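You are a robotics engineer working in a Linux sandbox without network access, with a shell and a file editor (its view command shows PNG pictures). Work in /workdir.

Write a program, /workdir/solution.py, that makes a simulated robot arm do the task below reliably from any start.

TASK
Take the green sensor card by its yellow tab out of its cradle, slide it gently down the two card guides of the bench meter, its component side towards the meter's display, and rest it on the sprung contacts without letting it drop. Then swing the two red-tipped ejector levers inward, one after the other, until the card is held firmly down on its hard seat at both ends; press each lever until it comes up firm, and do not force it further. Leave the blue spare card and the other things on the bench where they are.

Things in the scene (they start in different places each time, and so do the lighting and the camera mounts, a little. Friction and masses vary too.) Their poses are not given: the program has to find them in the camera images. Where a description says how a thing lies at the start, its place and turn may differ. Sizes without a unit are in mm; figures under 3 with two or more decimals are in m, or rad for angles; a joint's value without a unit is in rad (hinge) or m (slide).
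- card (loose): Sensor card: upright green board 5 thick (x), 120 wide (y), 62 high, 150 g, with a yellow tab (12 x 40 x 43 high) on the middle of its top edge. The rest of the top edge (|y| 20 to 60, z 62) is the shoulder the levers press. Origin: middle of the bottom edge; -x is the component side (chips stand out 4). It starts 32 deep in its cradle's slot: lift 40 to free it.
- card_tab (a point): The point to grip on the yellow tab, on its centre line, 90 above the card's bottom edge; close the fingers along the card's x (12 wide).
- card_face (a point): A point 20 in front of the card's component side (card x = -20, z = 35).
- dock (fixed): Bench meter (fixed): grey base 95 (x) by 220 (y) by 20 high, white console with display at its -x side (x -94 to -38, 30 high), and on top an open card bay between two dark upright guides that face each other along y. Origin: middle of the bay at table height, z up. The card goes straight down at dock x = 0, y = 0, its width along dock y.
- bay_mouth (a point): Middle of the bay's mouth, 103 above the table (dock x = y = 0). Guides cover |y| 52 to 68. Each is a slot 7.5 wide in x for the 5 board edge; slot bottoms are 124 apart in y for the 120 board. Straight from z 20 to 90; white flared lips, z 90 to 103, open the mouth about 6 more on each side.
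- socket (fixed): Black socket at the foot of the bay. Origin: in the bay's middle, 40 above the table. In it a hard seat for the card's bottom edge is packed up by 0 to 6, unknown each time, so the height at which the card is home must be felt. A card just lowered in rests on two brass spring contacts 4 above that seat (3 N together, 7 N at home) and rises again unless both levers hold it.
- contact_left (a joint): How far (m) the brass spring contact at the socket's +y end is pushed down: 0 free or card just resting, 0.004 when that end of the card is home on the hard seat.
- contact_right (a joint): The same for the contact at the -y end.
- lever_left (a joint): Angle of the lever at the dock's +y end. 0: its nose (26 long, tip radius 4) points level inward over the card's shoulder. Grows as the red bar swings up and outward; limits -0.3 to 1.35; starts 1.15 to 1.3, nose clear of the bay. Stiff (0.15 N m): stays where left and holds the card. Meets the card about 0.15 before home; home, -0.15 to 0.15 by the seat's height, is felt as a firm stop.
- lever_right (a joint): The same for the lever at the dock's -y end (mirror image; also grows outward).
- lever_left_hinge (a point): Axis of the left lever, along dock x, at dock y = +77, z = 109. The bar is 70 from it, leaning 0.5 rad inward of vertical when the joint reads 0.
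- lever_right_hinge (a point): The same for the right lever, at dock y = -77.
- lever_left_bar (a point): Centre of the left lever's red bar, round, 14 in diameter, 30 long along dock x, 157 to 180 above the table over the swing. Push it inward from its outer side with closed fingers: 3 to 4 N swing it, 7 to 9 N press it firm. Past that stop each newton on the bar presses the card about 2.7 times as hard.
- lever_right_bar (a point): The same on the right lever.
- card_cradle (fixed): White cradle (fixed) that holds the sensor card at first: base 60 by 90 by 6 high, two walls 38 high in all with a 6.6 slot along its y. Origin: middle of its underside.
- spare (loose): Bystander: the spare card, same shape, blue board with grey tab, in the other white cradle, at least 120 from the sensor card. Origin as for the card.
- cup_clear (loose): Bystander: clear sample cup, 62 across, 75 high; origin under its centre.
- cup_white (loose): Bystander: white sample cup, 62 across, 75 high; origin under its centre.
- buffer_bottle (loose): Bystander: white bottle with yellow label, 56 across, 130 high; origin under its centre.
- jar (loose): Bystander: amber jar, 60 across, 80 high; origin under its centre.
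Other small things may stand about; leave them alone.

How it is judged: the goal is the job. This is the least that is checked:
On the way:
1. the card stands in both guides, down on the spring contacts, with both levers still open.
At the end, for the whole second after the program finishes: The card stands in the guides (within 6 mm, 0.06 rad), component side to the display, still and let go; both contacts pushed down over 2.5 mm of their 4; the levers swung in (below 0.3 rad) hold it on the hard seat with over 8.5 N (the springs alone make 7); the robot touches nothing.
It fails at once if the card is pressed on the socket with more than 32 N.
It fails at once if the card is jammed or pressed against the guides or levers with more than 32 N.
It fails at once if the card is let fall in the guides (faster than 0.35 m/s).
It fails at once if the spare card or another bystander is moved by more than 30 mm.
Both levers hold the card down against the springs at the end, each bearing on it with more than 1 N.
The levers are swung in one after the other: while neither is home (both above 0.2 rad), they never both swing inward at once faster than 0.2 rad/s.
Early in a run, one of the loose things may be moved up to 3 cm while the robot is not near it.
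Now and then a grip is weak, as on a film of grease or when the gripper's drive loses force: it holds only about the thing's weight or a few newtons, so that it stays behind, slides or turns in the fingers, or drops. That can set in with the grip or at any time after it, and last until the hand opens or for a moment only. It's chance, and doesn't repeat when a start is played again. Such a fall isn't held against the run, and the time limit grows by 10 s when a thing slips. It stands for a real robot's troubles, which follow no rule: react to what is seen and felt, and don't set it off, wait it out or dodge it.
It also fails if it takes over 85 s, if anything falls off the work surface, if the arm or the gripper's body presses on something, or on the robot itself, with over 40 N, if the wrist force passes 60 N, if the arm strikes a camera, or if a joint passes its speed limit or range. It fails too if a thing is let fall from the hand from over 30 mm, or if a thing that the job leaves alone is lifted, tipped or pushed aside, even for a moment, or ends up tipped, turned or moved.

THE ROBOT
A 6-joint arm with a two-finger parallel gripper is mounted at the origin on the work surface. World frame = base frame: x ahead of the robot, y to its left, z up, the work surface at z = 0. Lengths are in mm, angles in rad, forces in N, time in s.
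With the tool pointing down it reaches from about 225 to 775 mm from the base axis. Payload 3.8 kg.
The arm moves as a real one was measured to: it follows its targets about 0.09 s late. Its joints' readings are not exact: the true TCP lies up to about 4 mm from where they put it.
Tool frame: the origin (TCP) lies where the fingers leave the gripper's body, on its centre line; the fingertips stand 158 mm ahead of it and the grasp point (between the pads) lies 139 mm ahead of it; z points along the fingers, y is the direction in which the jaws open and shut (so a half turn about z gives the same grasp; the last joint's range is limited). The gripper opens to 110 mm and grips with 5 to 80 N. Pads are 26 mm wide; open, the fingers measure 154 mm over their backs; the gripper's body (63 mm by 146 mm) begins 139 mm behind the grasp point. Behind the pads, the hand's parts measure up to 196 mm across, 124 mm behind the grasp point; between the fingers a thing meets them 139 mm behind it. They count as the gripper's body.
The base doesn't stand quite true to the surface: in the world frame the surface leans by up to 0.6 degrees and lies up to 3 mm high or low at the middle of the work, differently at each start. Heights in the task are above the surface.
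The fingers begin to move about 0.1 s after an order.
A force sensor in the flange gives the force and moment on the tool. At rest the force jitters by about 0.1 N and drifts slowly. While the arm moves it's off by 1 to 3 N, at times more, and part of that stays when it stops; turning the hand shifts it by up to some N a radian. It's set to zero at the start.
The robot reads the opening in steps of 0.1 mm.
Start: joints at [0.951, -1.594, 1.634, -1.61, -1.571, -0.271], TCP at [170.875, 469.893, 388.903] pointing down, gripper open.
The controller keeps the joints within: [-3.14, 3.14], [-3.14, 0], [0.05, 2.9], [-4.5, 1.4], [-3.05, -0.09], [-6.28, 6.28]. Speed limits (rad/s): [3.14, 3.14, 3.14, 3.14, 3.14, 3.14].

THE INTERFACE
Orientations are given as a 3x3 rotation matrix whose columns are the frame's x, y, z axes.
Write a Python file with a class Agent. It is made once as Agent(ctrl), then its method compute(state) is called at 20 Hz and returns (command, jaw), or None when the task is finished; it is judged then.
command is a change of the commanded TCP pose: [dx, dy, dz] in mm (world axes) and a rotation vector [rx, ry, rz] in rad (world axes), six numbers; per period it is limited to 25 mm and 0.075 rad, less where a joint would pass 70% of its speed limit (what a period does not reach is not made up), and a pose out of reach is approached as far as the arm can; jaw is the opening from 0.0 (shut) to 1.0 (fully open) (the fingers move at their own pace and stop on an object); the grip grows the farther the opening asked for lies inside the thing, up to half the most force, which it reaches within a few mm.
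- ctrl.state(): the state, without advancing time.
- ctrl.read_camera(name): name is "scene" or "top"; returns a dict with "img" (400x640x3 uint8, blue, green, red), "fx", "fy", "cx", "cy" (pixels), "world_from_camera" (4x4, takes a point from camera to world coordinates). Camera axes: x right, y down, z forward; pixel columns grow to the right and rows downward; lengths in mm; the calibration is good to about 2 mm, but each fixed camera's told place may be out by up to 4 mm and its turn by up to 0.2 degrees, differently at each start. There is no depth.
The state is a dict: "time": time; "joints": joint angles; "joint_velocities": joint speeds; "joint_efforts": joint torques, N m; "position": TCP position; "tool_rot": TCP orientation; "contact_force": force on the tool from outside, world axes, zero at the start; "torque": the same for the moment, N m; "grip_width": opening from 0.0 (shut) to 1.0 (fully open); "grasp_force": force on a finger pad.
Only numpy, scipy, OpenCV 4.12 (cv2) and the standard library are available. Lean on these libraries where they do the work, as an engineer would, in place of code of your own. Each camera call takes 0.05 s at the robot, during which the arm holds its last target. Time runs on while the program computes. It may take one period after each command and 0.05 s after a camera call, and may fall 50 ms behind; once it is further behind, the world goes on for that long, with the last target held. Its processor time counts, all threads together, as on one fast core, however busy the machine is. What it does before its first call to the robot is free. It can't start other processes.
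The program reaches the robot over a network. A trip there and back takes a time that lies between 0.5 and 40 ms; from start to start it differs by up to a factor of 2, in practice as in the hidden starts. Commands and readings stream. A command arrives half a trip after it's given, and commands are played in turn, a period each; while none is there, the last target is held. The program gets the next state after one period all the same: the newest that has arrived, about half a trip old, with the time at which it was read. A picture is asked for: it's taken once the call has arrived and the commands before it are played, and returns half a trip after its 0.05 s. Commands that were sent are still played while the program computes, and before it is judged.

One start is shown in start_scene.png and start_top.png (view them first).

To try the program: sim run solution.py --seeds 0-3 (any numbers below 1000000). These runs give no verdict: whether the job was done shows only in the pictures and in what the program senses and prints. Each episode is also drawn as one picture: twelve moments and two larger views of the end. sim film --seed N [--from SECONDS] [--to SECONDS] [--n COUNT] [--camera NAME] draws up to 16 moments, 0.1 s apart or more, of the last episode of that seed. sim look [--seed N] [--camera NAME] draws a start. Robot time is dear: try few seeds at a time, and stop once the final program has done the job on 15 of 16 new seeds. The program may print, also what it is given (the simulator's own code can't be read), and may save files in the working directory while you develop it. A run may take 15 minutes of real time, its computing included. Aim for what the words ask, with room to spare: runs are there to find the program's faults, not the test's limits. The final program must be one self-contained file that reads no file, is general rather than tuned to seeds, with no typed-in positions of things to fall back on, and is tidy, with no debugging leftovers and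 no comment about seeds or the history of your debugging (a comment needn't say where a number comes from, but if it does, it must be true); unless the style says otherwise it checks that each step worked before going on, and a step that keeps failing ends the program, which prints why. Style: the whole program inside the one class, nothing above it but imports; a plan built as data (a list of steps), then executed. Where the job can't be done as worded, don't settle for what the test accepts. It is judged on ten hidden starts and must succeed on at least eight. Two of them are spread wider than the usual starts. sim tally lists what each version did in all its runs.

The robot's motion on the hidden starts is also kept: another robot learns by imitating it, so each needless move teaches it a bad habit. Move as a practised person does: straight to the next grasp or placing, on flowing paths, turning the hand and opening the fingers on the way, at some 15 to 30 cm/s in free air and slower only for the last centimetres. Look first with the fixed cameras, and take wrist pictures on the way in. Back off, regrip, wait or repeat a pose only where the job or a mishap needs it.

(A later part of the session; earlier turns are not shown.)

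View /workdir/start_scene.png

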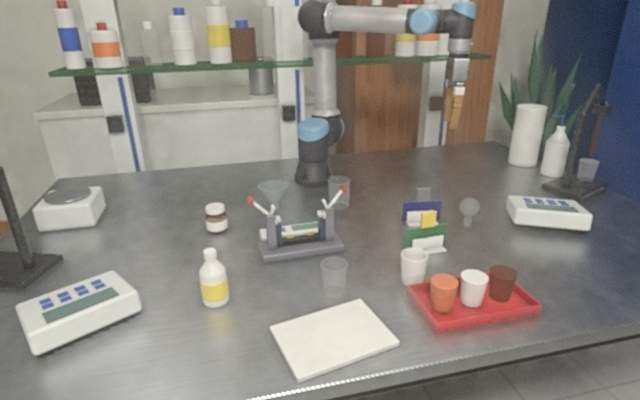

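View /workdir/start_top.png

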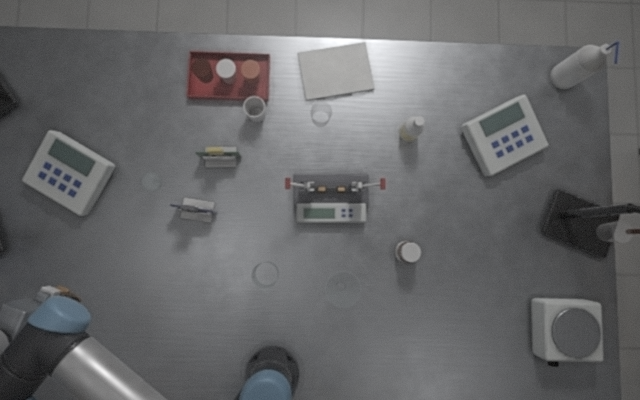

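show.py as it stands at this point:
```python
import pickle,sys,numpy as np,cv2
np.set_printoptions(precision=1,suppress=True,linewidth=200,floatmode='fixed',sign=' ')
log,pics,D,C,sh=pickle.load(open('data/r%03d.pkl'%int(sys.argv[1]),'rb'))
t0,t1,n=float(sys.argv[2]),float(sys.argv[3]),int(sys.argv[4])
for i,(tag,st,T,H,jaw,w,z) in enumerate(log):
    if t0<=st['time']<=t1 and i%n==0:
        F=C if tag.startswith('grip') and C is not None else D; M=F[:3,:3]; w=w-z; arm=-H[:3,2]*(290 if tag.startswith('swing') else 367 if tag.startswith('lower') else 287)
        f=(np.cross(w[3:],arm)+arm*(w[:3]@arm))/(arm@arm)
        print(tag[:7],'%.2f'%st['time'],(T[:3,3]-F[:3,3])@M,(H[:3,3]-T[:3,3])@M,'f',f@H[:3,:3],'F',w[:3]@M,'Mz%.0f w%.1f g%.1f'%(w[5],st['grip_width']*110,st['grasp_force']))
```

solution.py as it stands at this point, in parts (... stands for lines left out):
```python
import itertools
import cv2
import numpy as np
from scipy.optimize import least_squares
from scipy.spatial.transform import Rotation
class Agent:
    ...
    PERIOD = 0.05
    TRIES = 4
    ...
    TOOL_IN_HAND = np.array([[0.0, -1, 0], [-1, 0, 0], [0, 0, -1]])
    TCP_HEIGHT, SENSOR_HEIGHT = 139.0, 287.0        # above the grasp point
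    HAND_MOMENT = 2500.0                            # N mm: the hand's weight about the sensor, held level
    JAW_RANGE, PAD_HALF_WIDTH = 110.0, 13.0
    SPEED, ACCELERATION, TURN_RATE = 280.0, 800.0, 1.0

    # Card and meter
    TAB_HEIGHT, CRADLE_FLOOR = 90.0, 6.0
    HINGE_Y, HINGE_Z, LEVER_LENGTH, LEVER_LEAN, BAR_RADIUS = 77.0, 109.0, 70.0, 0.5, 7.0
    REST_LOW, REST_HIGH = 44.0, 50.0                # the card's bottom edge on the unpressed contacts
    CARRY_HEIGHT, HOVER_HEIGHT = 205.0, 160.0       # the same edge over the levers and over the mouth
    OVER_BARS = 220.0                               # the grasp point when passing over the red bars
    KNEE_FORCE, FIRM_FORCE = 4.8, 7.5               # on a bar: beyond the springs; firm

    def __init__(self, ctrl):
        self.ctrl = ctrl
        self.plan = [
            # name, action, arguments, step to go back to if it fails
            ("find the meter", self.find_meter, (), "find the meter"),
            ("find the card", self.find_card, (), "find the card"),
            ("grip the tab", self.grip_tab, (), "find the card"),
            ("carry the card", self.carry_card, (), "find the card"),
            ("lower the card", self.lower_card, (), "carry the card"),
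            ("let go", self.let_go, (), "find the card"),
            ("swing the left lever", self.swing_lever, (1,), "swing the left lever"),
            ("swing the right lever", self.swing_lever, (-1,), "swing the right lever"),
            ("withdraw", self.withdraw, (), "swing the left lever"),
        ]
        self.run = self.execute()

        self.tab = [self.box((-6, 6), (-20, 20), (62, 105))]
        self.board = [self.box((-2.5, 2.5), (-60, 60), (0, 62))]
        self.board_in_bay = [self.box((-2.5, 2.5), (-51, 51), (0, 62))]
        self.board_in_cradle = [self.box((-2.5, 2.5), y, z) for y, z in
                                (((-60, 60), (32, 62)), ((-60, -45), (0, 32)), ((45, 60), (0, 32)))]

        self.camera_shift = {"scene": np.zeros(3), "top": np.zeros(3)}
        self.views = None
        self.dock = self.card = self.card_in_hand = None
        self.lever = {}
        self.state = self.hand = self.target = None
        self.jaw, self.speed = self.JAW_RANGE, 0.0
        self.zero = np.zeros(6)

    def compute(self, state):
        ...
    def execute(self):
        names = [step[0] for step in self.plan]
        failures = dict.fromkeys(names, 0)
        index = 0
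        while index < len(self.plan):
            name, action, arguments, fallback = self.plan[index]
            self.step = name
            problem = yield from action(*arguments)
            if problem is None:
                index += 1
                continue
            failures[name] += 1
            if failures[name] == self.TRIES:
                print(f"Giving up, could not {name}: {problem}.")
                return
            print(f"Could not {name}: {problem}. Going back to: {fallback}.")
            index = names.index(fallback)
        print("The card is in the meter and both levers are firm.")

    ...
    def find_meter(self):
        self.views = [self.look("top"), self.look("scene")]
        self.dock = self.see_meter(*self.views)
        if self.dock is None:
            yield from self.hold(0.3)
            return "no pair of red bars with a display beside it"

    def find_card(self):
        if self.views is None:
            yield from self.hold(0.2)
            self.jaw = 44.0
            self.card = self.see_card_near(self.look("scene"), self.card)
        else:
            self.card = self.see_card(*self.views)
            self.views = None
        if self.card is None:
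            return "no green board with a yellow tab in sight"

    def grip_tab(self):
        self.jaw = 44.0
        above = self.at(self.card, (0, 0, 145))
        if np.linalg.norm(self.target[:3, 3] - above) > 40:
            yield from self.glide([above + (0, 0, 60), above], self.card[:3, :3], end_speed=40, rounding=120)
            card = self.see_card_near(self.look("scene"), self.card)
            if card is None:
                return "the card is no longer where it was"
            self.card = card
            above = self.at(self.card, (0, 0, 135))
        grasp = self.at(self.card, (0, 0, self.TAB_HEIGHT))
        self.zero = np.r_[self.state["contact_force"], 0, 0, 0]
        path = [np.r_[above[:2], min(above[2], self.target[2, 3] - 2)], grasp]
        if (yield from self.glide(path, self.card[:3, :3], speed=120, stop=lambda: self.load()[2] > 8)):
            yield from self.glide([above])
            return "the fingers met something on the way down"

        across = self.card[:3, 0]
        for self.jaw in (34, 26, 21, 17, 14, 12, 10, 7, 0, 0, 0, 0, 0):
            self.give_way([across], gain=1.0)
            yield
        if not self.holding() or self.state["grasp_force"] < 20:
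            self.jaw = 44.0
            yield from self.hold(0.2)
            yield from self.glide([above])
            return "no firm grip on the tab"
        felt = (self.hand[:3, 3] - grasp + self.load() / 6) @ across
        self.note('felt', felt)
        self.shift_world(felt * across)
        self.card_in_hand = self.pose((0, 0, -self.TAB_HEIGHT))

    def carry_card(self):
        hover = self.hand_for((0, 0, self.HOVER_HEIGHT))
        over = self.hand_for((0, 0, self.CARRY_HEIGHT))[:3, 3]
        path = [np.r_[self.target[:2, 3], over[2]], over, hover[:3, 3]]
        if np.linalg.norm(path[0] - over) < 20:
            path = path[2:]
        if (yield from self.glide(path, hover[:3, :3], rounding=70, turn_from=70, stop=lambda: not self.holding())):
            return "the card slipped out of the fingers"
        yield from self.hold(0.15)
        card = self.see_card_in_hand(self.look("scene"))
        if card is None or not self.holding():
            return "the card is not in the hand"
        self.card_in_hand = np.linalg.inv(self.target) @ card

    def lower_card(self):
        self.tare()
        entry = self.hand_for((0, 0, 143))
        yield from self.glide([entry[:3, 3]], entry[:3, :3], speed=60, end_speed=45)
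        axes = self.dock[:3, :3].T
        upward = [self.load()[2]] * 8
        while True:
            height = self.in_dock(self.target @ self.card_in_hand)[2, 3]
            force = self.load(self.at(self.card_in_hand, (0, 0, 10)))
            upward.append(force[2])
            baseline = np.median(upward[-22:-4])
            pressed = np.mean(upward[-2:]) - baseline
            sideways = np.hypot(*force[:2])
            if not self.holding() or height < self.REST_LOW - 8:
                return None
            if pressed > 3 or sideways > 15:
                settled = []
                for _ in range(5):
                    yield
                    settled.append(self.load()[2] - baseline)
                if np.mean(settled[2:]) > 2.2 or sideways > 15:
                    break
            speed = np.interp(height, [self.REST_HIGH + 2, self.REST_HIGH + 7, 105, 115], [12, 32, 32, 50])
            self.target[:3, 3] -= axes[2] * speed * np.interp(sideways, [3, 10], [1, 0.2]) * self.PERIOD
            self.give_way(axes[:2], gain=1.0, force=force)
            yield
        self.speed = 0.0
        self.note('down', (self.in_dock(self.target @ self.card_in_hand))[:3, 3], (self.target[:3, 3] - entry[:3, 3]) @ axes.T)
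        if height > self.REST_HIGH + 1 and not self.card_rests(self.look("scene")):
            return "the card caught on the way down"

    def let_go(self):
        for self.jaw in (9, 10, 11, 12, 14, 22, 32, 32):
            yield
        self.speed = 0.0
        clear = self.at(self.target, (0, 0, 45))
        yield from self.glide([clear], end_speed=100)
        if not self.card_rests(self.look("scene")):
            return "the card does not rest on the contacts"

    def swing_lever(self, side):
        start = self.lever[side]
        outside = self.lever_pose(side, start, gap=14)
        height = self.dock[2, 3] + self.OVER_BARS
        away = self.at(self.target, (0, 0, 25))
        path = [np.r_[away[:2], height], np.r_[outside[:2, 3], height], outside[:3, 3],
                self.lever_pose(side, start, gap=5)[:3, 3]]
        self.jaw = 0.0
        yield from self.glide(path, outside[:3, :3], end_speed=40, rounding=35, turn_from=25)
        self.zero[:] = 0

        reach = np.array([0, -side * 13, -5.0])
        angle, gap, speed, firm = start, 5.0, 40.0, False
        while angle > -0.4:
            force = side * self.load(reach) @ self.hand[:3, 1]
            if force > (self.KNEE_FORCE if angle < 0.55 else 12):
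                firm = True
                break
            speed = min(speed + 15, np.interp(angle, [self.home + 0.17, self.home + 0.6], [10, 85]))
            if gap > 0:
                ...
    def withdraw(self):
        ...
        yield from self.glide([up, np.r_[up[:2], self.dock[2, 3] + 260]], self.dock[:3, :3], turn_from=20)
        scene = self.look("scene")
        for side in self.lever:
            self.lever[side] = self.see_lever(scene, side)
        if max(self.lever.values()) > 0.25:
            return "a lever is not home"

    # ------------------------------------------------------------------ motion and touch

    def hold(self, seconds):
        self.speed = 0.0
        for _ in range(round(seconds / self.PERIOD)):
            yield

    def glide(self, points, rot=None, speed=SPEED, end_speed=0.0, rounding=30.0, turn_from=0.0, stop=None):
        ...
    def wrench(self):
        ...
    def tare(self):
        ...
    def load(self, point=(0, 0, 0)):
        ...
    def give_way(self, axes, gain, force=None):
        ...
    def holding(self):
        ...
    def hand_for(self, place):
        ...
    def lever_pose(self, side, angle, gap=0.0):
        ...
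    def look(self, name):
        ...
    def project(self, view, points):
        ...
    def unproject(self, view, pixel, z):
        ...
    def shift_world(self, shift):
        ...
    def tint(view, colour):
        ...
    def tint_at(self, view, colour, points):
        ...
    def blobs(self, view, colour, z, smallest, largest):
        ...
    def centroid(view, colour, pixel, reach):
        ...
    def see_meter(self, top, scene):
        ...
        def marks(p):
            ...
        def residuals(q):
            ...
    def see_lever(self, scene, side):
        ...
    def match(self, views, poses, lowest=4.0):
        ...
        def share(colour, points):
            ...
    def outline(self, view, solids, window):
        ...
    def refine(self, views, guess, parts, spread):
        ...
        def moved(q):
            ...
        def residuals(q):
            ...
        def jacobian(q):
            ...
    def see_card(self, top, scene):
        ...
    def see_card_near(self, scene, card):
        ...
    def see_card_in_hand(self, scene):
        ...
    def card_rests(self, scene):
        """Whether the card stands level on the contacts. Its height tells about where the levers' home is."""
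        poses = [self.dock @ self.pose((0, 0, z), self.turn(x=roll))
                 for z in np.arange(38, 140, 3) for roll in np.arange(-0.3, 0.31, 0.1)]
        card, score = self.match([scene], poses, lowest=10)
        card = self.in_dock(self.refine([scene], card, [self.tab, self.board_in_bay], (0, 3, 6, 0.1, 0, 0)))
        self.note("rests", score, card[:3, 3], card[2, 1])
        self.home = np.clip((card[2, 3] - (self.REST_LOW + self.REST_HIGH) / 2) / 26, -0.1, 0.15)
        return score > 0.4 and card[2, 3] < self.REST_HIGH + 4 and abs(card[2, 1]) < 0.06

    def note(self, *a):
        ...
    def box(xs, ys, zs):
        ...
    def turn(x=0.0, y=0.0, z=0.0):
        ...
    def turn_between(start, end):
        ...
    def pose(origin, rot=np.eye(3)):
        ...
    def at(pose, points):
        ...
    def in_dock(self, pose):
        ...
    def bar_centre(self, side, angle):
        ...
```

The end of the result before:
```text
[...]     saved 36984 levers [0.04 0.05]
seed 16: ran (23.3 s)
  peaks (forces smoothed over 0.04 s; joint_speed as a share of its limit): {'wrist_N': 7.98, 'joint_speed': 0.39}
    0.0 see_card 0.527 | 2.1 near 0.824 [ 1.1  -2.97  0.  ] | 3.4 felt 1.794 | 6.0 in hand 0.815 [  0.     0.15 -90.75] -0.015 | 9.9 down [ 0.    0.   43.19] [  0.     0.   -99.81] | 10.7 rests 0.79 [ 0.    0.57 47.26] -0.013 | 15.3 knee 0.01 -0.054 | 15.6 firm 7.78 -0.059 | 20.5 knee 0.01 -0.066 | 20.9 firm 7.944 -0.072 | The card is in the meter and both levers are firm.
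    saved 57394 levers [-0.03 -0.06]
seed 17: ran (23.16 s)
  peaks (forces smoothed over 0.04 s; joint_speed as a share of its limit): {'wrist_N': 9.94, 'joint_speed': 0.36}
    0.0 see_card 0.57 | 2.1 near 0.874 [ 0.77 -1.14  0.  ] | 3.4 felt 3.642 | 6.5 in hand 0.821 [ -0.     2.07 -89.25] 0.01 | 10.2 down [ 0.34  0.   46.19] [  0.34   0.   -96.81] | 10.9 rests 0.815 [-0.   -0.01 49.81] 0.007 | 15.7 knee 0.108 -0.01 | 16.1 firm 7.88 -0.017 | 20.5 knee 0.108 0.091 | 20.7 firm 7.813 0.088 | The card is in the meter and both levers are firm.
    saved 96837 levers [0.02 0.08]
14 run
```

```bash
cd /workdir; python3 show.py 1453 3.2 6.4 1; echo; python3 show.py 42676 2.8 5.4 2
cat > pv.py <<'E'
import pickle,sys,numpy as np,cv2
from solution import Agent
ims=[]
for k in sys.argv[1:]:
    log,pics,D,C,sh=pickle.load(open('data/r%03d.pkl'%int(k),'rb'))
    for step,n,st,c in pics:
        if step in('carry the card','let go'):
            class K:
                def read_camera(_,n): return c
            a=Agent(K()); a.camera_shift=sh; v=a.look('scene')
            u=a.project(v,a.at(D,(0,0,190 if step[0]=='c' else 90)))
            f=lambda im:cv2.resize(cv2.getRectSubPix(im,(80,60),tuple(map(float,u))),None,fx=4,fy=4,interpolation=cv2.INTER_CUBIC)
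            b,g,r=cv2.split(v['img'])
            ims+= [f(c['img']),f(np.clip(np.dstack([a.tint(v,'yellow')*400,a.tint(v,'green')*400,0*g]),0,255).astype(np.uint8)),f(np.clip(np.dstack([(g-r)*4+60]*3),0,255).astype(np.uint8))]
cv2.imwrite('data/z.png',np.vstack([np.hstack(ims[i:i+6]) for i in range(0,len(ims),6)]))
E
python3 pv.py 42676 60957 38921 60237 84023 64449
```

View /workdir/data/z.png

```text
grip th 3.22 [-4.4  0.0 90.0] [-0.1 -0.0 -0.1] f [ 0.0 -0.0  1.0] F [-1.3  0.9  1.1] Mz3 w33.8 g0.0
grip th 3.27 [-4.4  0.0 90.0] [-0.0 -0.0 -0.1] f [ 0.0 -0.0  0.8] F [-1.2  0.9  0.8] Mz-1 w26.9 g0.0
grip th 3.32 [-4.4  0.0 90.0] [ 0.0 -0.1 -0.0] f [ 0.0 -0.0  1.1] F [-1.2  0.8  1.1] Mz4 w21.4 g0.0
grip th 3.37 [-4.0  0.0 90.0] [-0.2 -0.0  0.1] f [ 8.1  0.2 -0.3] F [ 5.6  1.9 -0.3] Mz14 w17.3 g3.4
grip th 3.42 [-3.4  0.0 90.0] [-0.0 -0.0  0.3] f [17.7  1.1 -6.7] F [14.7  2.5 -6.7] Mz19 w14.5 g7.4
grip th 3.47 [-2.8  0.0 90.0] [ 0.1 -0.1  0.4] f [ 25.1   1.9 -10.6] F [ 21.4   2.9 -10.5] Mz33 w12.2 g12.0
grip th 3.52 [-2.2  0.0 90.0] [ 0.2 -0.1  0.4] f [22.6  1.8 -8.5] F [16.8  2.7 -8.4] Mz41 w10.9 g39.5
grip th 3.57 [-1.6  0.0 90.0] [-0.1 -0.0  0.4] f [17.1  1.1 -4.2] F [12.1  1.9 -4.2] Mz34 w10.9 g39.5
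grip th 3.62 [-1.0  0.0 90.0] [-0.4 -0.1  0.4] f [14.5  0.9 -3.2] F [10.1  1.2 -3.2] Mz35 w10.8 g39.4
grip th 3.67 [-1.0  0.0 90.0] [-0.2 -0.1  0.4] f [ 6.7  0.1  1.5] F [ 3.7  1.3  1.5] Mz16 w11.2 g15.9
grip th 3.72 [-1.0  0.0 90.0] [ 0.0 -0.1  0.4] f [ 4.6 -0.0  2.1] F [ 2.1  1.4  2.1] Mz5 w11.5 g11.9
grip th 3.77 [-1.0  0.0 90.0] [ 0.4 -0.1  0.3] f [ 4.3 -0.0  2.0] F [ 2.5  1.3  2.0] Mz9 w11.5 g11.5
grip th 3.82 [-1.0  0.0 90.0] [ 0.4 -0.1  0.3] f [-0.0 -0.1  0.7] F [-0.4  1.3  0.7] Mz7 w14.6 g0.0
grip th 3.87 [-1.1  0.0 91.4] [ 0.2 -0.1 -1.3] f [-0.1 -0.0  0.6] F [-0.8  1.2  0.6] Mz9 w28.4 g0.0
grip th 3.92 [-1.3  0.0 93.7] [ 0.3 -0.0 -3.7] f [ 0.1 -0.0  1.1] F [-0.6  1.4  1.1] Mz4 w38.6 g0.0
grip th 3.97 [-1.6  0.0 98.1] [ 0.5 -0.1 -7.9] f [ 0.0 -0.1  0.9] F [-0.5  1.5  0.9] Mz10 w42.1 g0.0
grip th 4.02 [ -2.1   0.0 104.4] [  0.8  -0.1 -13.0] f [ 0.1 -0.0  0.6] F [-0.3  1.5  0.6] Mz10 w43.4 g0.0
grip th 4.07 [ -2.7   0.0 112.5] [  1.2  -0.1 -18.7] f [ 0.1 -0.0 -0.5] F [-0.9  0.4 -0.5] Mz3 w43.8 g0.0
grip th 4.12 [ -3.3   0.0 120.6] [  1.4  -0.1 -22.5] f [ 0.1 -0.0 -0.2] F [-1.9  0.6 -0.2] Mz9 w43.9 g0.0
grip th 4.17 [ -3.8   0.0 126.9] [  1.4  -0.1 -22.9] f [ 0.0 -0.0 -0.9] F [-0.9  0.6 -0.9] Mz12 w44.0 g0.0
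grip th 4.22 [ -4.1   0.0 131.3] [  1.3  -0.1 -19.9] f [-0.0 -0.0  0.4] F [-1.5  1.8  0.4] Mz12 w44.0 g0.0
grip th 4.27 [ -4.3   0.0 133.6] [  1.1  -0.0 -14.6] f [-0.0  0.0  0.2] F [-1.0  1.8  0.2] Mz6 w44.0 g0.0
grip th 4.32 [ -4.4   0.0 135.0] [ 0.9 -0.0 -9.5] f [-0.1  0.0 -0.1] F [-0.5 -0.1 -0.1] Mz2 w44.0 g0.0
find th 4.37 [  64.5  493.8  139.8] [ 0.6  0.2 -4.7] f [-0.1 -0.0  1.7] F [ 0.6  0.7  1.7] Mz12 w44.0 g0.0
find th 4.42 [  64.5  493.8  139.8] [ 0.4  0.1 -1.9] f [-0.1 -0.0  1.3] F [-0.5  0.9  1.3] Mz16 w44.0 g0.0
find th 4.47 [  64.5  493.8  139.8] [ 0.3  0.1 -0.4] f [-0.0 -0.0  1.8] F [-1.0  1.3  1.8] Mz18 w44.0 g0.0
find th 4.52 [  64.5  493.8  139.8] [ 0.1  0.0 -0.0] f [-0.0 -0.0  1.1] F [-0.8  1.2  1.1] Mz16 w44.0 g0.0
grip th 4.57 [ -4.4   0.0 133.6] [ 0.1 -0.0  1.5] f [-0.0 -0.0 -0.0] F [ 0.0  0.0  0.0] Mz13 w44.0 g0.0
grip th 4.69 [ -4.4   0.0 131.3] [ 0.0 -0.0  3.7] f [-0.0 -0.0  0.1] F [-0.2 -0.0  0.1] Mz16 w44.0 g0.0
grip th 4.74 [ -4.4   0.0 126.8] [ 0.1 -0.0  7.9] f [ 0.0 -0.0  0.2] F [-0.2  0.5  0.2] Mz17 w44.0 g0.0
grip th 4.79 [ -4.4   0.0 121.1] [ 0.2 -0.0 12.4] f [-0.0 -0.0  1.1] F [-0.2  0.8  1.1] Mz19 w44.0 g0.0
grip th 4.84 [ -4.4   0.0 115.4] [  0.2   0.0  15.7] f [ 0.0 -0.1  1.6] F [-0.1  0.1  1.6] Mz16 w44.0 g0.0
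grip th 4.89 [ -4.4   0.0 109.6] [ 0.2 -0.0 17.4] f [ 0.0 -0.0  1.4] F [-0.3 -0.1  1.4] Mz14 w44.0 g0.0
grip th 4.94 [ -4.4   0.0 103.9] [ 0.2 -0.0 17.9] f [-0.0 -0.0 -0.0] F [ 0.7 -0.9 -0.0] Mz13 w44.0 g0.0
grip th 4.99 [-4.4  0.0 98.2] [  0.1   0.0  17.8] f [-0.0 -0.0  0.7] F [-0.0 -1.6  0.7] Mz5 w44.0 g0.0
grip th 5.04 [-4.4  0.0 93.7] [ 0.1 -0.0 16.7] f [-0.0 -0.1  1.2] F [-1.0 -0.8  1.2] Mz17 w44.0 g0.0
grip th 5.09 [-4.4  0.0 91.4] [ 0.1 -0.0 13.2] f [ 0.0 -0.0  0.8] F [-2.8 -0.2  0.8] Mz2 w44.0 g0.0
grip th 5.14 [-4.4  0.0 90.0] [-0.1 -0.0  9.2] f [ 0.1 -0.0  0.3] F [-1.0  0.4  0.3] Mz3 w44.0 g0.0
grip th 5.19 [-4.4  0.0 90.0] [-0.2 -0.1  4.8] f [-0.0 -0.0 -0.4] F [-0.3  0.3 -0.4] Mz8 w44.0 g0.0
grip th 5.24 [-4.4  0.0 90.0] [-0.3 -0.0  1.9] f [ 0.0 -0.0 -0.1] F [ 0.2 -0.5 -0.1] Mz14 w44.0 g0.0
grip th 5.29 [-4.4  0.0 90.0] [-0.2 -0.1  0.4] f [-0.0 -0.0 -0.3] F [-0.2 -0.2 -0.3] Mz15 w44.0 g0.0
grip th 5.34 [-4.4  0.0 90.0] [-0.2 -0.1 -0.1] f [ 0.0 -0.0  0.1] F [-0.8  0.1  0.1] Mz1 w41.0 g0.0
grip th 5.39 [-4.4  0.0 90.0] [-0.1 -0.1 -0.1] f [ 0.0 -0.1  0.4] F [-0.9  0.3  0.4] Mz5 w33.8 g0.0
grip th 5.44 [-4.4  0.0 90.0] [-0.0 -0.0 -0.1] f [ 0.0 -0.0  0.4] F [-0.9 -0.1  0.4] Mz7 w26.9 g0.0
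grip th 5.49 [-4.4  0.0 90.0] [ 0.0 -0.0 -0.0] f [-0.3 -0.2  0.4] F [-1.1 -0.4  0.4] Mz9 w21.4 g0.0
grip th 5.54 [-4.0  0.0 90.0] [-0.2 -0.1  0.0] f [ 8.1  0.3 -0.7] F [ 6.4  0.7 -0.7] Mz12 w17.3 g3.4
grip th 5.59 [-3.4  0.0 90.0] [-0.0 -0.1  0.3] f [16.9  1.0 -7.1] F [13.4  0.2 -7.0] Mz19 w14.5 g7.1
grip th 5.64 [-2.8  0.0 90.0] [ 0.0 -0.1  0.3] f [ 23.5   1.7 -11.0] F [ 19.5   1.5 -11.0] Mz29 w12.2 g10.7
grip th 5.69 [-2.2  0.0 90.0] [ 0.0 -0.1  0.3] f [ 21.3   1.8 -11.0] F [ 17.1   0.9 -10.9] Mz32 w10.3 g39.6
grip th 5.74 [-1.6  0.0 90.0] [-0.3 -0.2  0.3] f [15.7  1.2 -6.2] F [12.1 -0.0 -6.2] Mz31 w10.2 g39.6
grip th 5.79 [-1.1  0.0 90.0] [-0.6 -0.2  0.2] f [11.2  0.6 -3.6] F [ 8.1 -0.2 -3.6] Mz20 w10.2 g39.6
carry t 5.84 [  67.7  494.8   96.2] [-0.3 -0.2 -1.2] f [ 8.3  0.2 -2.1] F [ 5.8  1.0 -2.1] Mz25 w10.2 g39.6
carry t 5.89 [  67.7  494.8   98.8] [ 0.1 -0.1 -3.7] f [ 6.4 -0.0 -0.7] F [ 4.7  0.2 -0.7] Mz19 w10.2 g39.6
carry t 5.94 [  67.7  494.8  103.7] [ 0.3 -0.0 -8.3] f [ 6.1  0.1 -3.0] F [ 4.7  0.4 -3.0] Mz23 w10.2 g39.6
carry t 5.99 [  67.7  494.8  110.5] [  0.3  -0.0 -14.1] f [ 5.9 -0.0 -3.6] F [ 4.2  0.8 -3.6] Mz23 w10.2 g39.6
carry t 6.04 [  67.7  494.8  119.3] [  0.3  -0.1 -20.3] f [ 5.7 -0.0 -5.0] F [ 3.3 -0.0 -5.0] Mz22 w10.2 g39.6
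carry t 6.09 [  67.7  494.8  130.1] [  0.2  -0.1 -26.6] f [ 5.1 -0.0 -3.4] F [ 2.4  0.4 -3.4] Mz12 w10.2 g39.6
carry t 6.14 [  67.7  494.8  142.8] [  0.1  -0.1 -32.8] f [ 4.1 -0.1 -3.8] F [ 3.1  0.5 -3.8] Mz18 w10.0 g39.6
carry t 6.19 [  67.7  494.8  156.7] [  0.1  -0.1 -38.1] f [ 3.0 -0.0 -3.0] F [ 1.1  1.0 -3.0] Mz25 w10.0 g39.6
carry t 6.24 [  67.7  494.8  170.5] [  0.0  -0.1 -41.5] f [ 1.9  0.0 -3.9] F [ 1.6 -0.6 -3.9] Mz11 w10.0 g39.5
carry t 6.29 [  67.7  494.8  184.4] [ -0.2  -0.1 -43.2] f [-0.1 -0.1 -4.0] F [-1.0 -0.8 -4.0] Mz5 w9.9 g39.8
carry t 6.34 [  67.7  494.8  198.3] [ -0.0  -0.1 -43.6] f [ 0.1 -0.0 -3.6] F [ 0.4 -2.5 -3.6] Mz7 w9.9 g39.8
carry t 6.39 [  67.7  494.8  212.1] [  0.1  -0.0 -43.6] f [ 0.1 -0.1 -2.6] F [-1.0 -0.6 -2.6] Mz4 w9.9 g39.8

grip th 2.84 [-4.3  0.0 90.0] [-0.0  0.0 -0.0] f [ 0.2 -0.0  1.5] F [-1.3  0.6  1.5] Mz-8 w17.9 g0.1
grip th 2.94 [-3.5  0.0 90.0] [-0.1 -0.0  0.3] f [13.4  1.4 -5.2] F [10.2  2.6 -5.1] Mz-103 w12.5 g7.9
grip th 3.04 [-2.3  0.0 90.0] [-0.4 -0.1  0.6] f [12.6  0.2 -1.9] F [ 7.4 -0.0 -1.8] Mz-402 w10.9 g39.4
carry t 3.14 [-194.9  327.7   97.9] [-0.2 -0.2 -1.0] f [ 6.5 -0.8  1.4] F [ 2.9  0.1  1.4] Mz-234 w10.5 g31.1
carry t 3.24 [-194.9  327.7  105.5] [ 0.3 -0.0 -8.5] f [ 5.3 -0.1 -1.4] F [ 2.4  0.8 -1.4] Mz-211 w10.6 g28.8
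carry t 3.34 [-194.9  327.7  121.4] [  0.3  -0.0 -21.0] f [ 5.3 -0.2 -1.3] F [ 3.6  0.2 -1.3] Mz-212 w10.5 g28.7
carry t 3.44 [-194.9  327.7  145.2] [  0.1  -0.1 -34.3] f [ 3.0 -0.2 -2.1] F [ 3.1  0.1 -2.1] Mz-194 w9.8 g28.7
find th 3.54 [-194.9  327.7  159.1] [ -0.1  -0.1 -29.8] f [ 1.2 -0.1 -2.1] F [-0.1  0.0 -2.1] Mz-48 w5.9 g15.0
find th 3.64 [-194.9  327.7  159.1] [ 0.5  0.3 -6.2] f [ 0.5  0.1  3.6] F [-1.2  1.9  3.6] Mz-21 w0.7 g0.0
grip th 3.74 [ -1.6   0.0 151.2] [ 0.3  0.1  1.5] f [ 0.1 -0.1  0.0] F [ 0.0  0.0  0.0] Mz-1 w0.4 g0.0
grip th 3.92 [ -1.2   0.0 144.3] [-0.4  0.1  8.1] f [ 0.2 -0.0 -0.1] F [ 0.0  0.6 -0.1] Mz-13 w0.4 g0.0
grip th 4.03 [ -1.0   0.0 132.8] [-0.3  0.1 16.3] f [ 0.2 -0.1  0.2] F [ 0.1  0.1  0.2] Mz-8 w14.7 g0.0
grip th 4.12 [ -0.9  -0.0 121.3] [-0.0  0.1 19.0] f [ 0.3 -0.1 -0.3] F [ 1.5 -0.4 -0.3] Mz-16 w39.7 g0.0
grip th 4.22 [ -0.9   0.0 109.8] [  0.0   0.0  19.0] f [ 0.3 -0.1 -0.1] F [ 1.9 -0.2 -0.1] Mz-14 w43.5 g0.0
grip th 4.33 [-0.9  0.0 98.3] [  0.0   0.0  18.9] f [ 0.2 -0.1 -0.9] F [ 0.8 -0.6 -0.9] Mz-17 w43.9 g0.0
grip th 4.42 [-0.9  0.0 91.4] [  0.0   0.0  14.3] f [ 0.2 -0.0  0.3] F [ 1.0 -0.0  0.3] Mz-25 w44.0 g0.0
grip th 4.53 [-0.9  0.0 90.0] [-0.1 -0.0  5.6] f [ 0.2 -0.1 -1.5] F [ 0.7  0.3 -1.5] Mz-13 w44.0 g0.0
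grip th 4.62 [-0.9  0.0 90.0] [-0.1 -0.1  0.7] f [ 0.2 -0.1 -1.0] F [ 0.5  0.2 -1.0] Mz-11 w44.0 g0.0
grip th 4.72 [-0.9  0.0 90.0] [-0.0 -0.0 -0.0] f [ 0.2 -0.1 -0.2] F [ 0.6  0.2 -0.2] Mz-17 w35.4 g0.0
grip th 4.83 [-0.9  0.0 90.0] [ 0.0  0.0 -0.0] f [ 0.2 -0.1  0.1] F [ 0.6  0.1  0.1] Mz-14 w22.4 g0.0
grip th 4.92 [-0.9  0.0 90.0] [ 0.0  0.0  0.0] f [ 0.2 -0.0  0.1] F [ 0.7  0.2  0.1] Mz-10 w14.8 g0.0
grip th 5.03 [-0.7 -0.0 90.0] [-0.1  0.0  0.1] f [ 4.2  0.4 -2.5] F [ 3.7  1.1 -2.5] Mz-199 w10.3 g38.1
grip th 5.12 [-0.4 -0.0 90.0] [-0.2 -0.0  0.0] f [ 3.4  0.3 -2.2] F [ 2.9  1.0 -2.2] Mz-184 w10.0 g39.8
carry t 5.22 [-193.6  328.1  100.5] [ 0.0 -0.0 -3.9] f [ 2.6  0.2 -1.7] F [ 2.5  1.5 -1.7] Mz-181 w10.0 g39.8
carry t 5.33 [-193.6  328.1  112.4] [  0.0  -0.1 -14.7] f [ 3.0 -0.2 -3.1] F [ 2.4  1.0 -3.1] Mz-156 w10.0 g39.8
```

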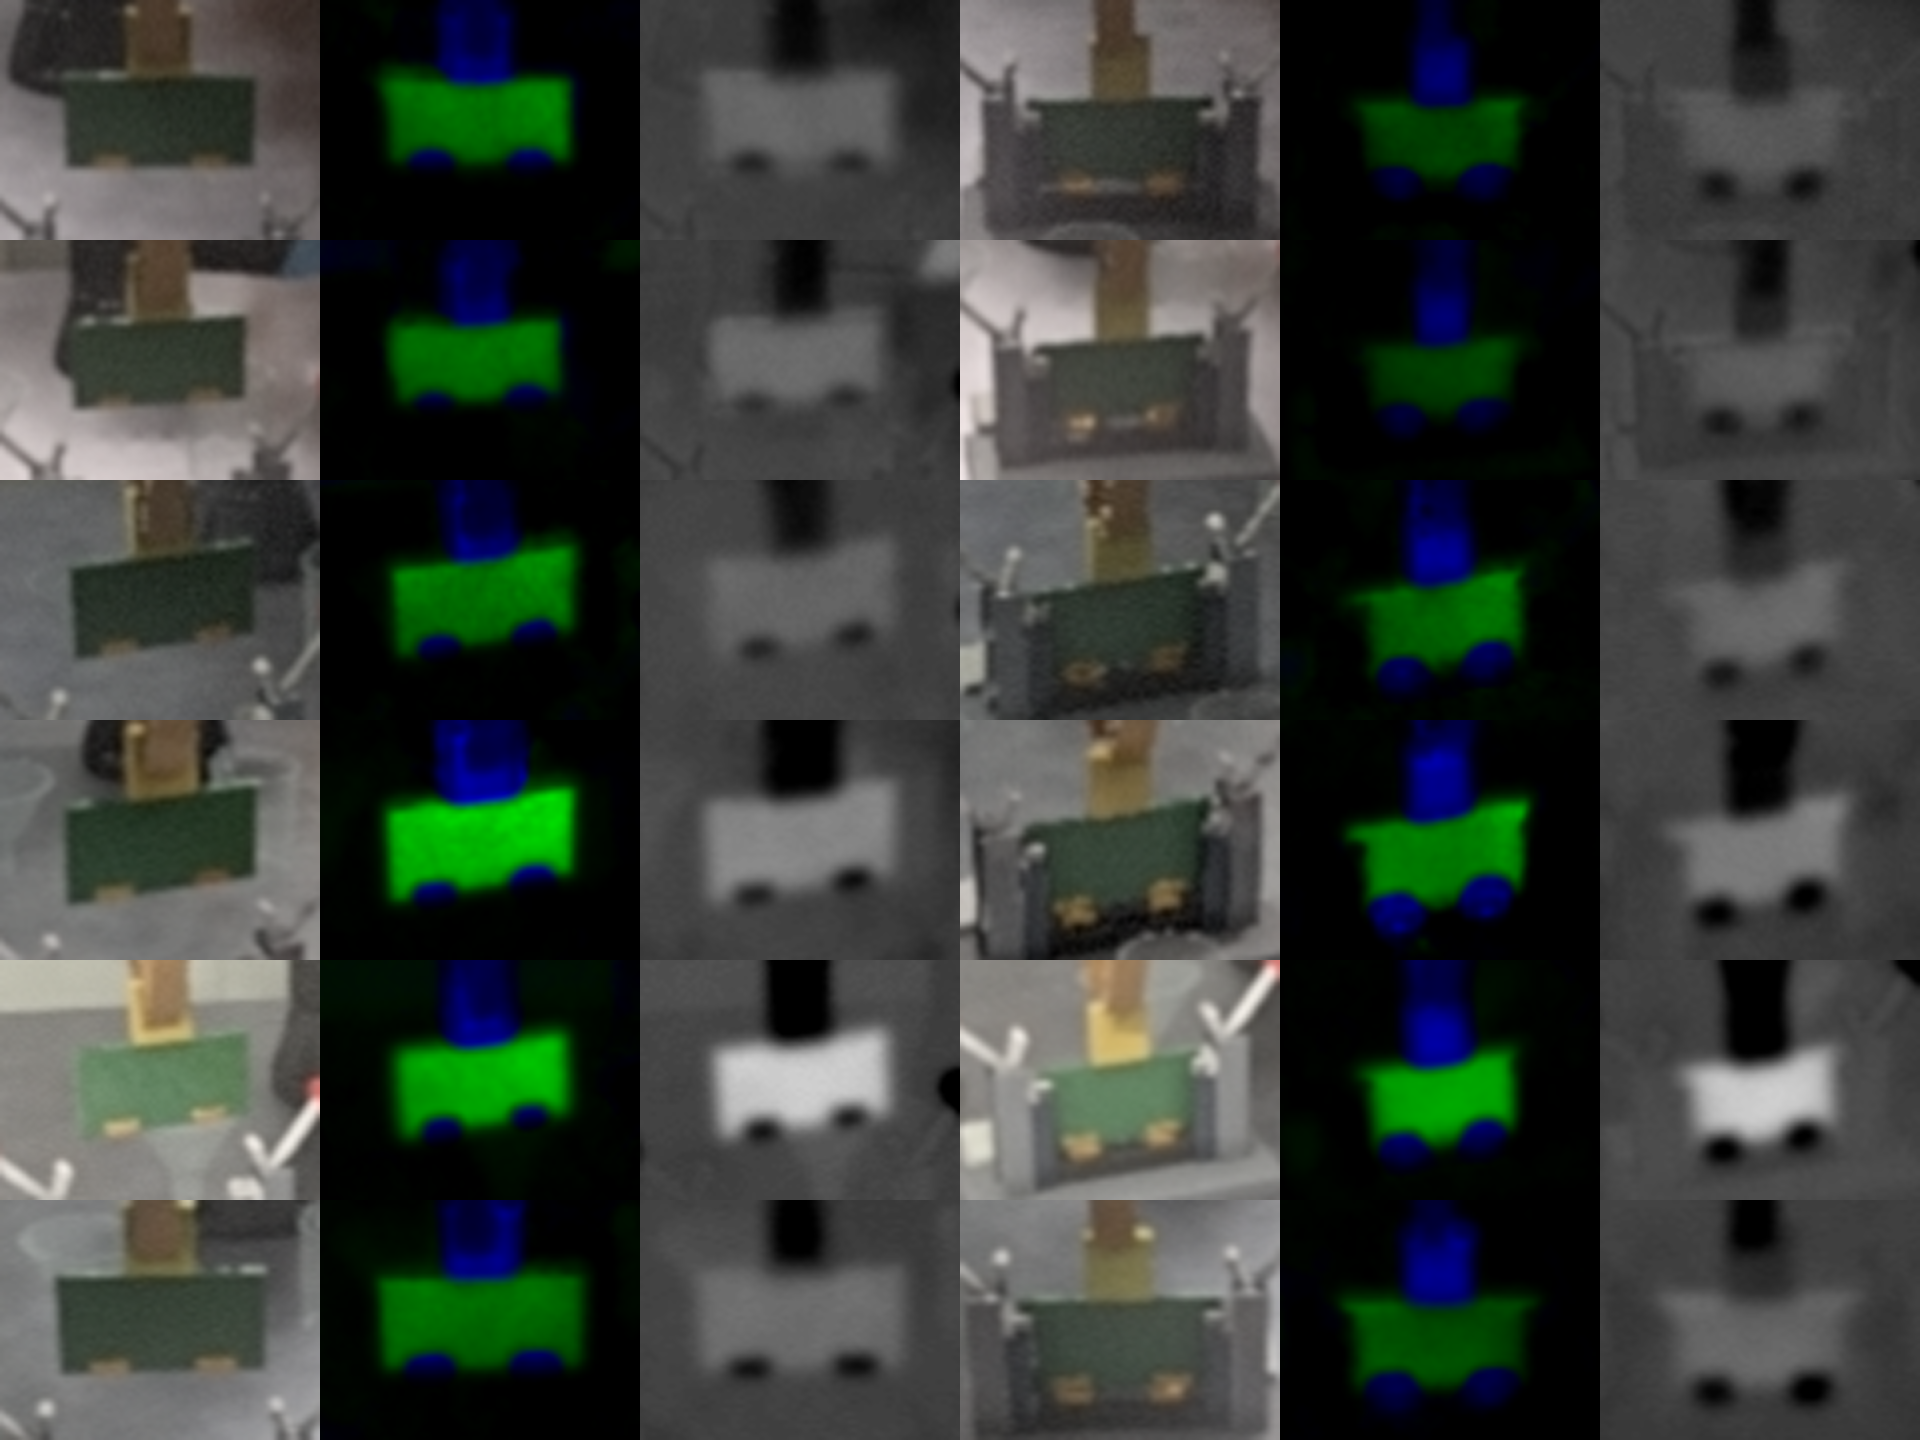

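```bash
cd /workdir; cat > ih.py <<'E'
import os; os.environ['OPENBLAS_NUM_THREADS']='1'
import pickle,sys,glob,numpy as np,cv2
from scipy.optimize import least_squares
from solution import Agent
np.set_printoptions(precision=3,suppress=True,linewidth=200)
class B(Agent):
    LUMA=0;BL=.9
    def refine(self, views, guess, parts, spread):
        free = np.diag(np.array(spread, float))[np.nonzero(spread)]
        patches = []
        for view in views:
            solids=[self.at(guess,s) for s in sum(parts,[])]
            pixels = self.project(view, np.vstack(solids))
            size = np.array(view["img"].shape[1::-1])
            low = np.clip(pixels.min(0) - 8, 0, size - 9).astype(int)
            high = np.clip(pixels.max(0) + 9, low + 9, size).astype(int)
            b, g, r = cv2.split(view["img"][low[1]:high[1], low[0]:high[0]])
            seen = np.dstack([r - g, 0.7 * ((r + g) / 2 - b), self.LUMA*cv2.GaussianBlur((r+g+b)/3,(0,0),1.4)])
            outside = (cv2.GaussianBlur(self.outline(view, solids, (low, high)), (0,0), 2) < 0.07).astype(np.float32)
            back = cv2.GaussianBlur(seen*outside[...,None],(0,0),2.5)/(cv2.GaussianBlur(outside,(0,0),2.5)[...,None]+1e-6)
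            scale=np.percentile(np.linalg.norm((seen-back)[...,:2], axis=2), 90) + 1
            patches.append((view, (low, high), seen.reshape(-1,3)/scale, back.reshape(-1,3)/scale))
        def moved(q):
            change = q @ free
            return guess @ self.pose(change[:3], self.turn(*change[3:]))
        def residuals(q):
            pose, out = moved(q), [q]
            for view, window, seen, back in patches:
                uncovered, layers = 1.0, []
                for part in parts:
                    cover = self.outline(view, [self.at(pose, solid) for solid in part], window) * uncovered
                    uncovered = uncovered - cover
                    layers.append(cv2.GaussianBlur(cover, (0, 0), 1.6).ravel())
                layers = np.stack(layers, 1)
                rest = seen-back*(1-layers.sum(1,keepdims=True))
                error = layers @ np.linalg.lstsq(layers, rest, rcond=None)[0] - rest
                error /= (1 + (error ** 2).sum(1, keepdims=True) / 0.25 ** 2) ** 0.4
                out.append(error.ravel() / 0.3)
            return np.concatenate(out)
        def jacobian(q):
            base = residuals(q)
            return np.stack([(residuals(q + 0.02 * step) - base) / 0.02 for step in np.eye(len(q))], 1)
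        return moved(least_squares(residuals, np.zeros(len(free)), jacobian, method="lm", max_nfev=8, ftol=1e-3).x)
R=[]
for f in sorted(glob.glob('data/r*.pkl')):
    log,pics,D,C,sh=pickle.load(open(f,'rb'))
    g=[l[1]['grasp_force'] for l in log if l[0] in('carry the card','lower the card')]
    step,n,st,c=[p for p in pics if p[0]=='carry the card'][-1]
    T=[l[2] for l in log if l[1]['time']<st['time']][-1]
    class K:
        def read_camera(_,n): return c
    row=[]
    for cls,lu,pads in((Agent,0,0),(B,0,0),(B,0,1),(B,.15,1),(B,.4,1)):
        a=cls(K()); a.LUMA=lu; a.camera_shift=sh; v=a.look('scene'); G=T@a.pose((0,0,-90))
        parts=([[a.box((-3,3),(y-12,y+12),(0,6)) for y in(-28,28)],a.tab] if pads else [])+[a.board]
        for _ in range(2): G=a.refine([v],G,parts,(0,10,10,.2,0,0))
        r=np.linalg.inv(T)@G; row+=[a.at(r,(0,0,31))[1],r[2,3]+90,r[2,1]]
    R.append(row); print(f[6:-4].ljust(6),'%.0f'%min(g),np.array(row))
print(np.mean(R,0)); print(np.std(R,0))
E
python3 ih.py
```

```text
000    40 [ 3.437 -1.557  0.033  4.025 -2.915  0.037  3.904 -3.168  0.032  3.944 -3.153  0.032  3.965 -3.248  0.033]
001    39 [ 1.457  2.705 -0.007  1.963  0.701  0.004  2.022  0.653  0.006  2.284  0.587  0.011  2.399  0.577  0.008]
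002    40 [ 0.221  1.443  0.015  1.207 -0.077  0.013  2.371 -0.671  0.005  2.44  -0.924  0.009  2.76  -1.131  0.021]
1453   40 [ 2.525  0.397  0.009  2.634 -1.016 -0.016  2.782 -1.466 -0.008  2.853 -1.676 -0.008  3.017 -1.619 -0.007]
346    40 [ 0.955  0.677  0.016  1.135 -0.184  0.015  1.595 -0.16   0.004  1.592 -0.147  0.005  1.609 -0.097  0.008]
36984  40 [ 1.668 -0.585  0.02   1.613 -2.444  0.01   1.076 -1.967  0.032  1.15  -1.897  0.033  1.45  -1.634  0.036]
38921  40 [ 1.94   1.874  0.005  2.626  0.349  0.011  1.939  0.053  0.024  3.083 -0.331  0.035  4.259 -0.432  0.022]
42676  29 [-2.242  0.195 -0.045 -0.316 -0.593 -0.002 -0.715 -0.514  0.01  -0.583 -0.671  0.009 -0.351 -0.961 -0.004]
57394  40 [ 0.54  -0.594 -0.017  2.024 -1.282 -0.014  1.264 -1.288  0.005  1.47  -1.448  0.01   1.759 -1.78   0.013]
60237  40 [ 1.76  -0.092  0.017  1.824 -2.021  0.006  2.077 -2.401  0.024  1.966 -2.46   0.022  1.678 -2.225  0.015]
60957  40 [-3.008  0.659 -0.009 -2.005 -1.176  0.001 -1.012 -0.704  0.009 -1.438 -1.154  0.001 -1.26  -1.193  0.001]
64449  40 [-0.056  1.225 -0.016  0.564 -0.825 -0.001  1.898 -1.207  0.011  1.896 -1.579  0.014  1.779 -1.875  0.016]
73007  40 [ 2.022  0.349  0.019  2.745 -0.576  0.017  3.38  -0.537  0.003  3.329 -0.717  0.001  3.401 -1.217  0.004]
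82956  40 [ 3.011  0.551  0.013  3.615 -1.262  0.014  3.65  -1.669  0.015  3.668 -1.644  0.014  3.704 -1.519  0.012]
84023  40 [ 2.854 -2.26   0.004  2.716 -3.629 -0.002  2.339 -3.654  0.024  2.398 -3.707  0.024  2.454 -3.732  0.022]
89259  40 [ 1.752 -0.684 -0.031  2.774 -1.92  -0.021  2.43  -1.734  0.004  2.46  -1.742  0.004  2.537 -1.72   0.002]
96837  39 [ 1.758  0.752  0.01   1.47  -0.362  0.008  1.658 -0.911  0.016  1.528 -1.071  0.013  1.405 -1.358  0.012]
[ 1.211  0.297  0.002  1.801 -1.131  0.005  1.921 -1.256  0.013  2.002 -1.396  0.013  2.151 -1.48   0.012]
[1.677 1.181 0.02  1.41  1.123 0.014 1.268 1.086 0.011 1.345 1.032 0.012 1.391 0.997 0.012]
```

```bash
cd /workdir; python3 - <<'E'
s=open('solution.py').read()
def rep(a,b):
    global s
    assert s.count(a)==1,a
    s=s.replace(a,b)
def between(a,b,new):
    global s
    i=s.index(a); j=s.index(b,i); s=s[:i]+new+s[j:]
rep("""    KNEE_FORCE, FIRM_FORCE = 4.8, 7.5               # on a bar: beyond the springs; firm
""","""    KNEE_FORCE, FIRM_FORCE = 4.8, 7.5               # on a bar: beyond the springs; firm
    FULL_GRIP = 35.0                                # a pad's force, at least, when the grip is sound
""")
between("        self.plan = [","        self.tab = [",'''        self.plan = [
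            # name, action, arguments, step to go back to if it fails, skipped once the card rests in the bay
            ("find the meter", self.find_meter, (), "find the meter", False),
            ("find the card", self.find_card, (), "find the card", False),
            ("reach the tab", self.reach_tab, (), "find the card", True),
            ("grip the tab", self.grip_tab, (), "grip the tab", True),
            ("carry the card", self.carry_card, (), "find the card", True),
            ("lower the card", self.lower_card, (), "carry the card", True),
            ("let the card go", self.let_go, (), "find the card", True),
            ("swing the left lever", self.swing_lever, (1,), "swing the left lever", False),
            ("swing the right lever", self.swing_lever, (-1,), "swing the right lever", False),
            ("finish", self.withdraw, (), "swing the left lever", False),
        ]
        self.run = self.execute()

''')
between("        self.board = [","        self.board_in_bay",'''        self.pads = [self.box((-3, 3), (y - 12, y + 12), (0, 6)) for y in (-28, 28)]
        self.board = [self.box((-2.5, 2.5), (-60, 60), (0, 62))]
''')
between("        self.views = None\n","        self.state = self.hand",'''        self.views = None
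        self.dock = self.cradle = self.card = self.card_in_hand = None
        self.card_rests = False
        self.lever, self.lever_home = {}, 0.0
''')
rep("""            name, action, arguments, fallback = self.plan[index]
            self.step = name
            problem = yield from action(*arguments)
""","""            name, action, arguments, fallback, moves_card = self.plan[index]
            problem = None if moves_card and self.card_rests else (yield from action(*arguments))
""")
between("    def find_card(self)","    # ------------------------------------------------------------------ motion",'''    def find_card(self):
        if self.cradle is None:
            self.card = self.cradle = self.see_card(*(self.views or (self.look("top"), self.look("scene"))))
            self.views = None
        else:
            self.jaw = self.JAW_OPEN
            yield from self.hold(0.35)
            scene = self.look("scene")
            self.card = self.see_card_in_bay(scene)
            if self.card is None:
                self.card = self.see_card_in_cradle(scene)
            elif self.card_rests:
                yield from self.glide([np.r_[self.target[:2, 3], max(self.target[2, 3], self.dock[2, 3] + 195)]])
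        if self.card is None:
            return "it stands neither in its cradle nor in the bay"

    def reach_tab(self):
        self.jaw = self.JAW_OPEN
        rot = self.grasp()[:3, :3]
        above = self.at(self.card, (0, 0, 145))
        if np.linalg.norm(self.target[:2, 3] - above[:2]) > 40:
            over = np.r_[above[:2], self.dock[2, 3] + self.OVER_BARS]
            yield from self.glide([over, above], rot, end_speed=40, rounding=120)
            if self.card is self.cradle:
                self.card = self.see_card_in_cradle(self.look("scene"))
                if self.card is None:
                    return "the card is no longer in its cradle"
        grasp = self.grasp()[:3, 3]
        above = np.r_[grasp[:2], min(grasp[2] + 45, self.target[2, 3])]
        self.zero = np.r_[self.state["contact_force"], 0, 0, 0]
        if (yield from self.glide([above, grasp], rot, speed=120, stop=lambda: self.load()[2] > 8)):
            yield from self.glide([grasp + (0, 0, 55)])
            return "the fingers met something on the way down"

    def grip_tab(self):
        """Closes the fingers while the hand gives way to the tab, which also shows how far the
        cameras and the arm disagree across the card."""
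        across, shut_for = self.card[:3, 0], 0
        self.jaw = 26.0
        for _ in range(60):
            yield
            push = abs(self.load() @ across)
            shut_for += self.jaw == 0
            if shut_for > 4 and push < 2.5:
                break
            if push < 4:
                self.jaw = self.jaw - 2 if self.jaw > 12 else 0.0
            self.give_way(self.load(), [across])
        if self.holding() and self.state["grasp_force"] < self.FULL_GRIP:
            self.jaw = 26.0
            yield from self.hold(0.2)
            return "the grip is weak"
        if self.holding():
            self.note('felt', (self.target[:3, 3] - self.grasp()[:3, 3]) @ across)
            self.shift_world(across * ((self.target[:3, 3] - self.grasp()[:3, 3]) @ across))
        self.card_in_hand = np.linalg.inv(self.grasp()) @ self.card

    def carry_card(self):
        """Brings the card over the bay and sees how it sits in the hand."""
        for _ in range(2):
            hover = self.hand_for(self.HOVER_HEIGHT)
            path = [hover[:3, 3]]
            if np.linalg.norm(self.target[:2, 3] - hover[:2, 3]) > 40:
                over = self.hand_for(self.CARRY_HEIGHT)[:3, 3]
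                path = [np.r_[self.target[:2, 3], over[2]], over, *path]
            if (yield from self.glide(path, hover[:3, :3], rounding=70, turn_from=70, stop=lambda: not self.holding())):
                return "it slipped out of the fingers"
            yield from self.hold(0.15)
            scene = self.look("scene")
            card = self.see_card_in_hand(scene)
            if card is None:
                return "it is not in the hand"
            self.card_in_hand = np.linalg.inv(self.target) @ card
            if self.faces_display(scene, card):
                return None
            self.card_in_hand = self.card_in_hand @ self.pose((0, 0, 0), self.turn(z=np.pi))
        return "its component side cannot be told"

    def lower_card(self):
        """Slides the card down, giving way to the guides, until the contacts push back."""
        self.zero = self.wrench()
        entry = self.hand_for(143)
        yield from self.glide([entry[:3, 3]], entry[:3, :3], speed=70, end_speed=55)
        upward, top_speed = [self.load()[2]] * 8, 55.0
        while self.holding():
            height = self.in_dock(self.target @ self.card_in_hand)[2, 3]
            if height < self.REST_LOW - 8:
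                break
            force = self.load(self.at(self.card_in_hand, (0, 0, 10)))
            sideways = np.hypot(*force[:2])
            upward.append(force[2])
            free = np.median(upward[-22:-4])
            if np.mean(upward[-2:]) > free + 3 or sideways > 15:
                self.target[2, 3] = max(self.target[2, 3], self.hand[2, 3] - 1.8)
                settled = []
                for _ in range(5):
                    yield
                    settled.append(self.load()[2])
                if np.mean(settled[2:]) > free + 2.2 or sideways > 15:
                    self.speed = 0.0
                    self.note('down', (self.in_dock(self.target @ self.card_in_hand))[:3, 3])
                    if height > self.REST_HIGH + 1:
                        self.see_card_in_bay(self.look("scene"), held=True)
                    break
            if self.state["grasp_force"] < self.FULL_GRIP:
                top_speed = 18.0
            speed = np.interp(height, [self.REST_HIGH + 2, self.REST_HIGH + 6, 104, 112], [12, 28, 28, 55])
            self.target[2, 3] -= min(speed, top_speed) * np.interp(sideways, [3, 10], [1, 0.2]) * self.PERIOD
            self.give_way(force, self.dock[:3, :2].T)
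            yield
''')
open('/tmp/partial.py','w').write(s)
E
echo drafted
```

```text
drafted
```

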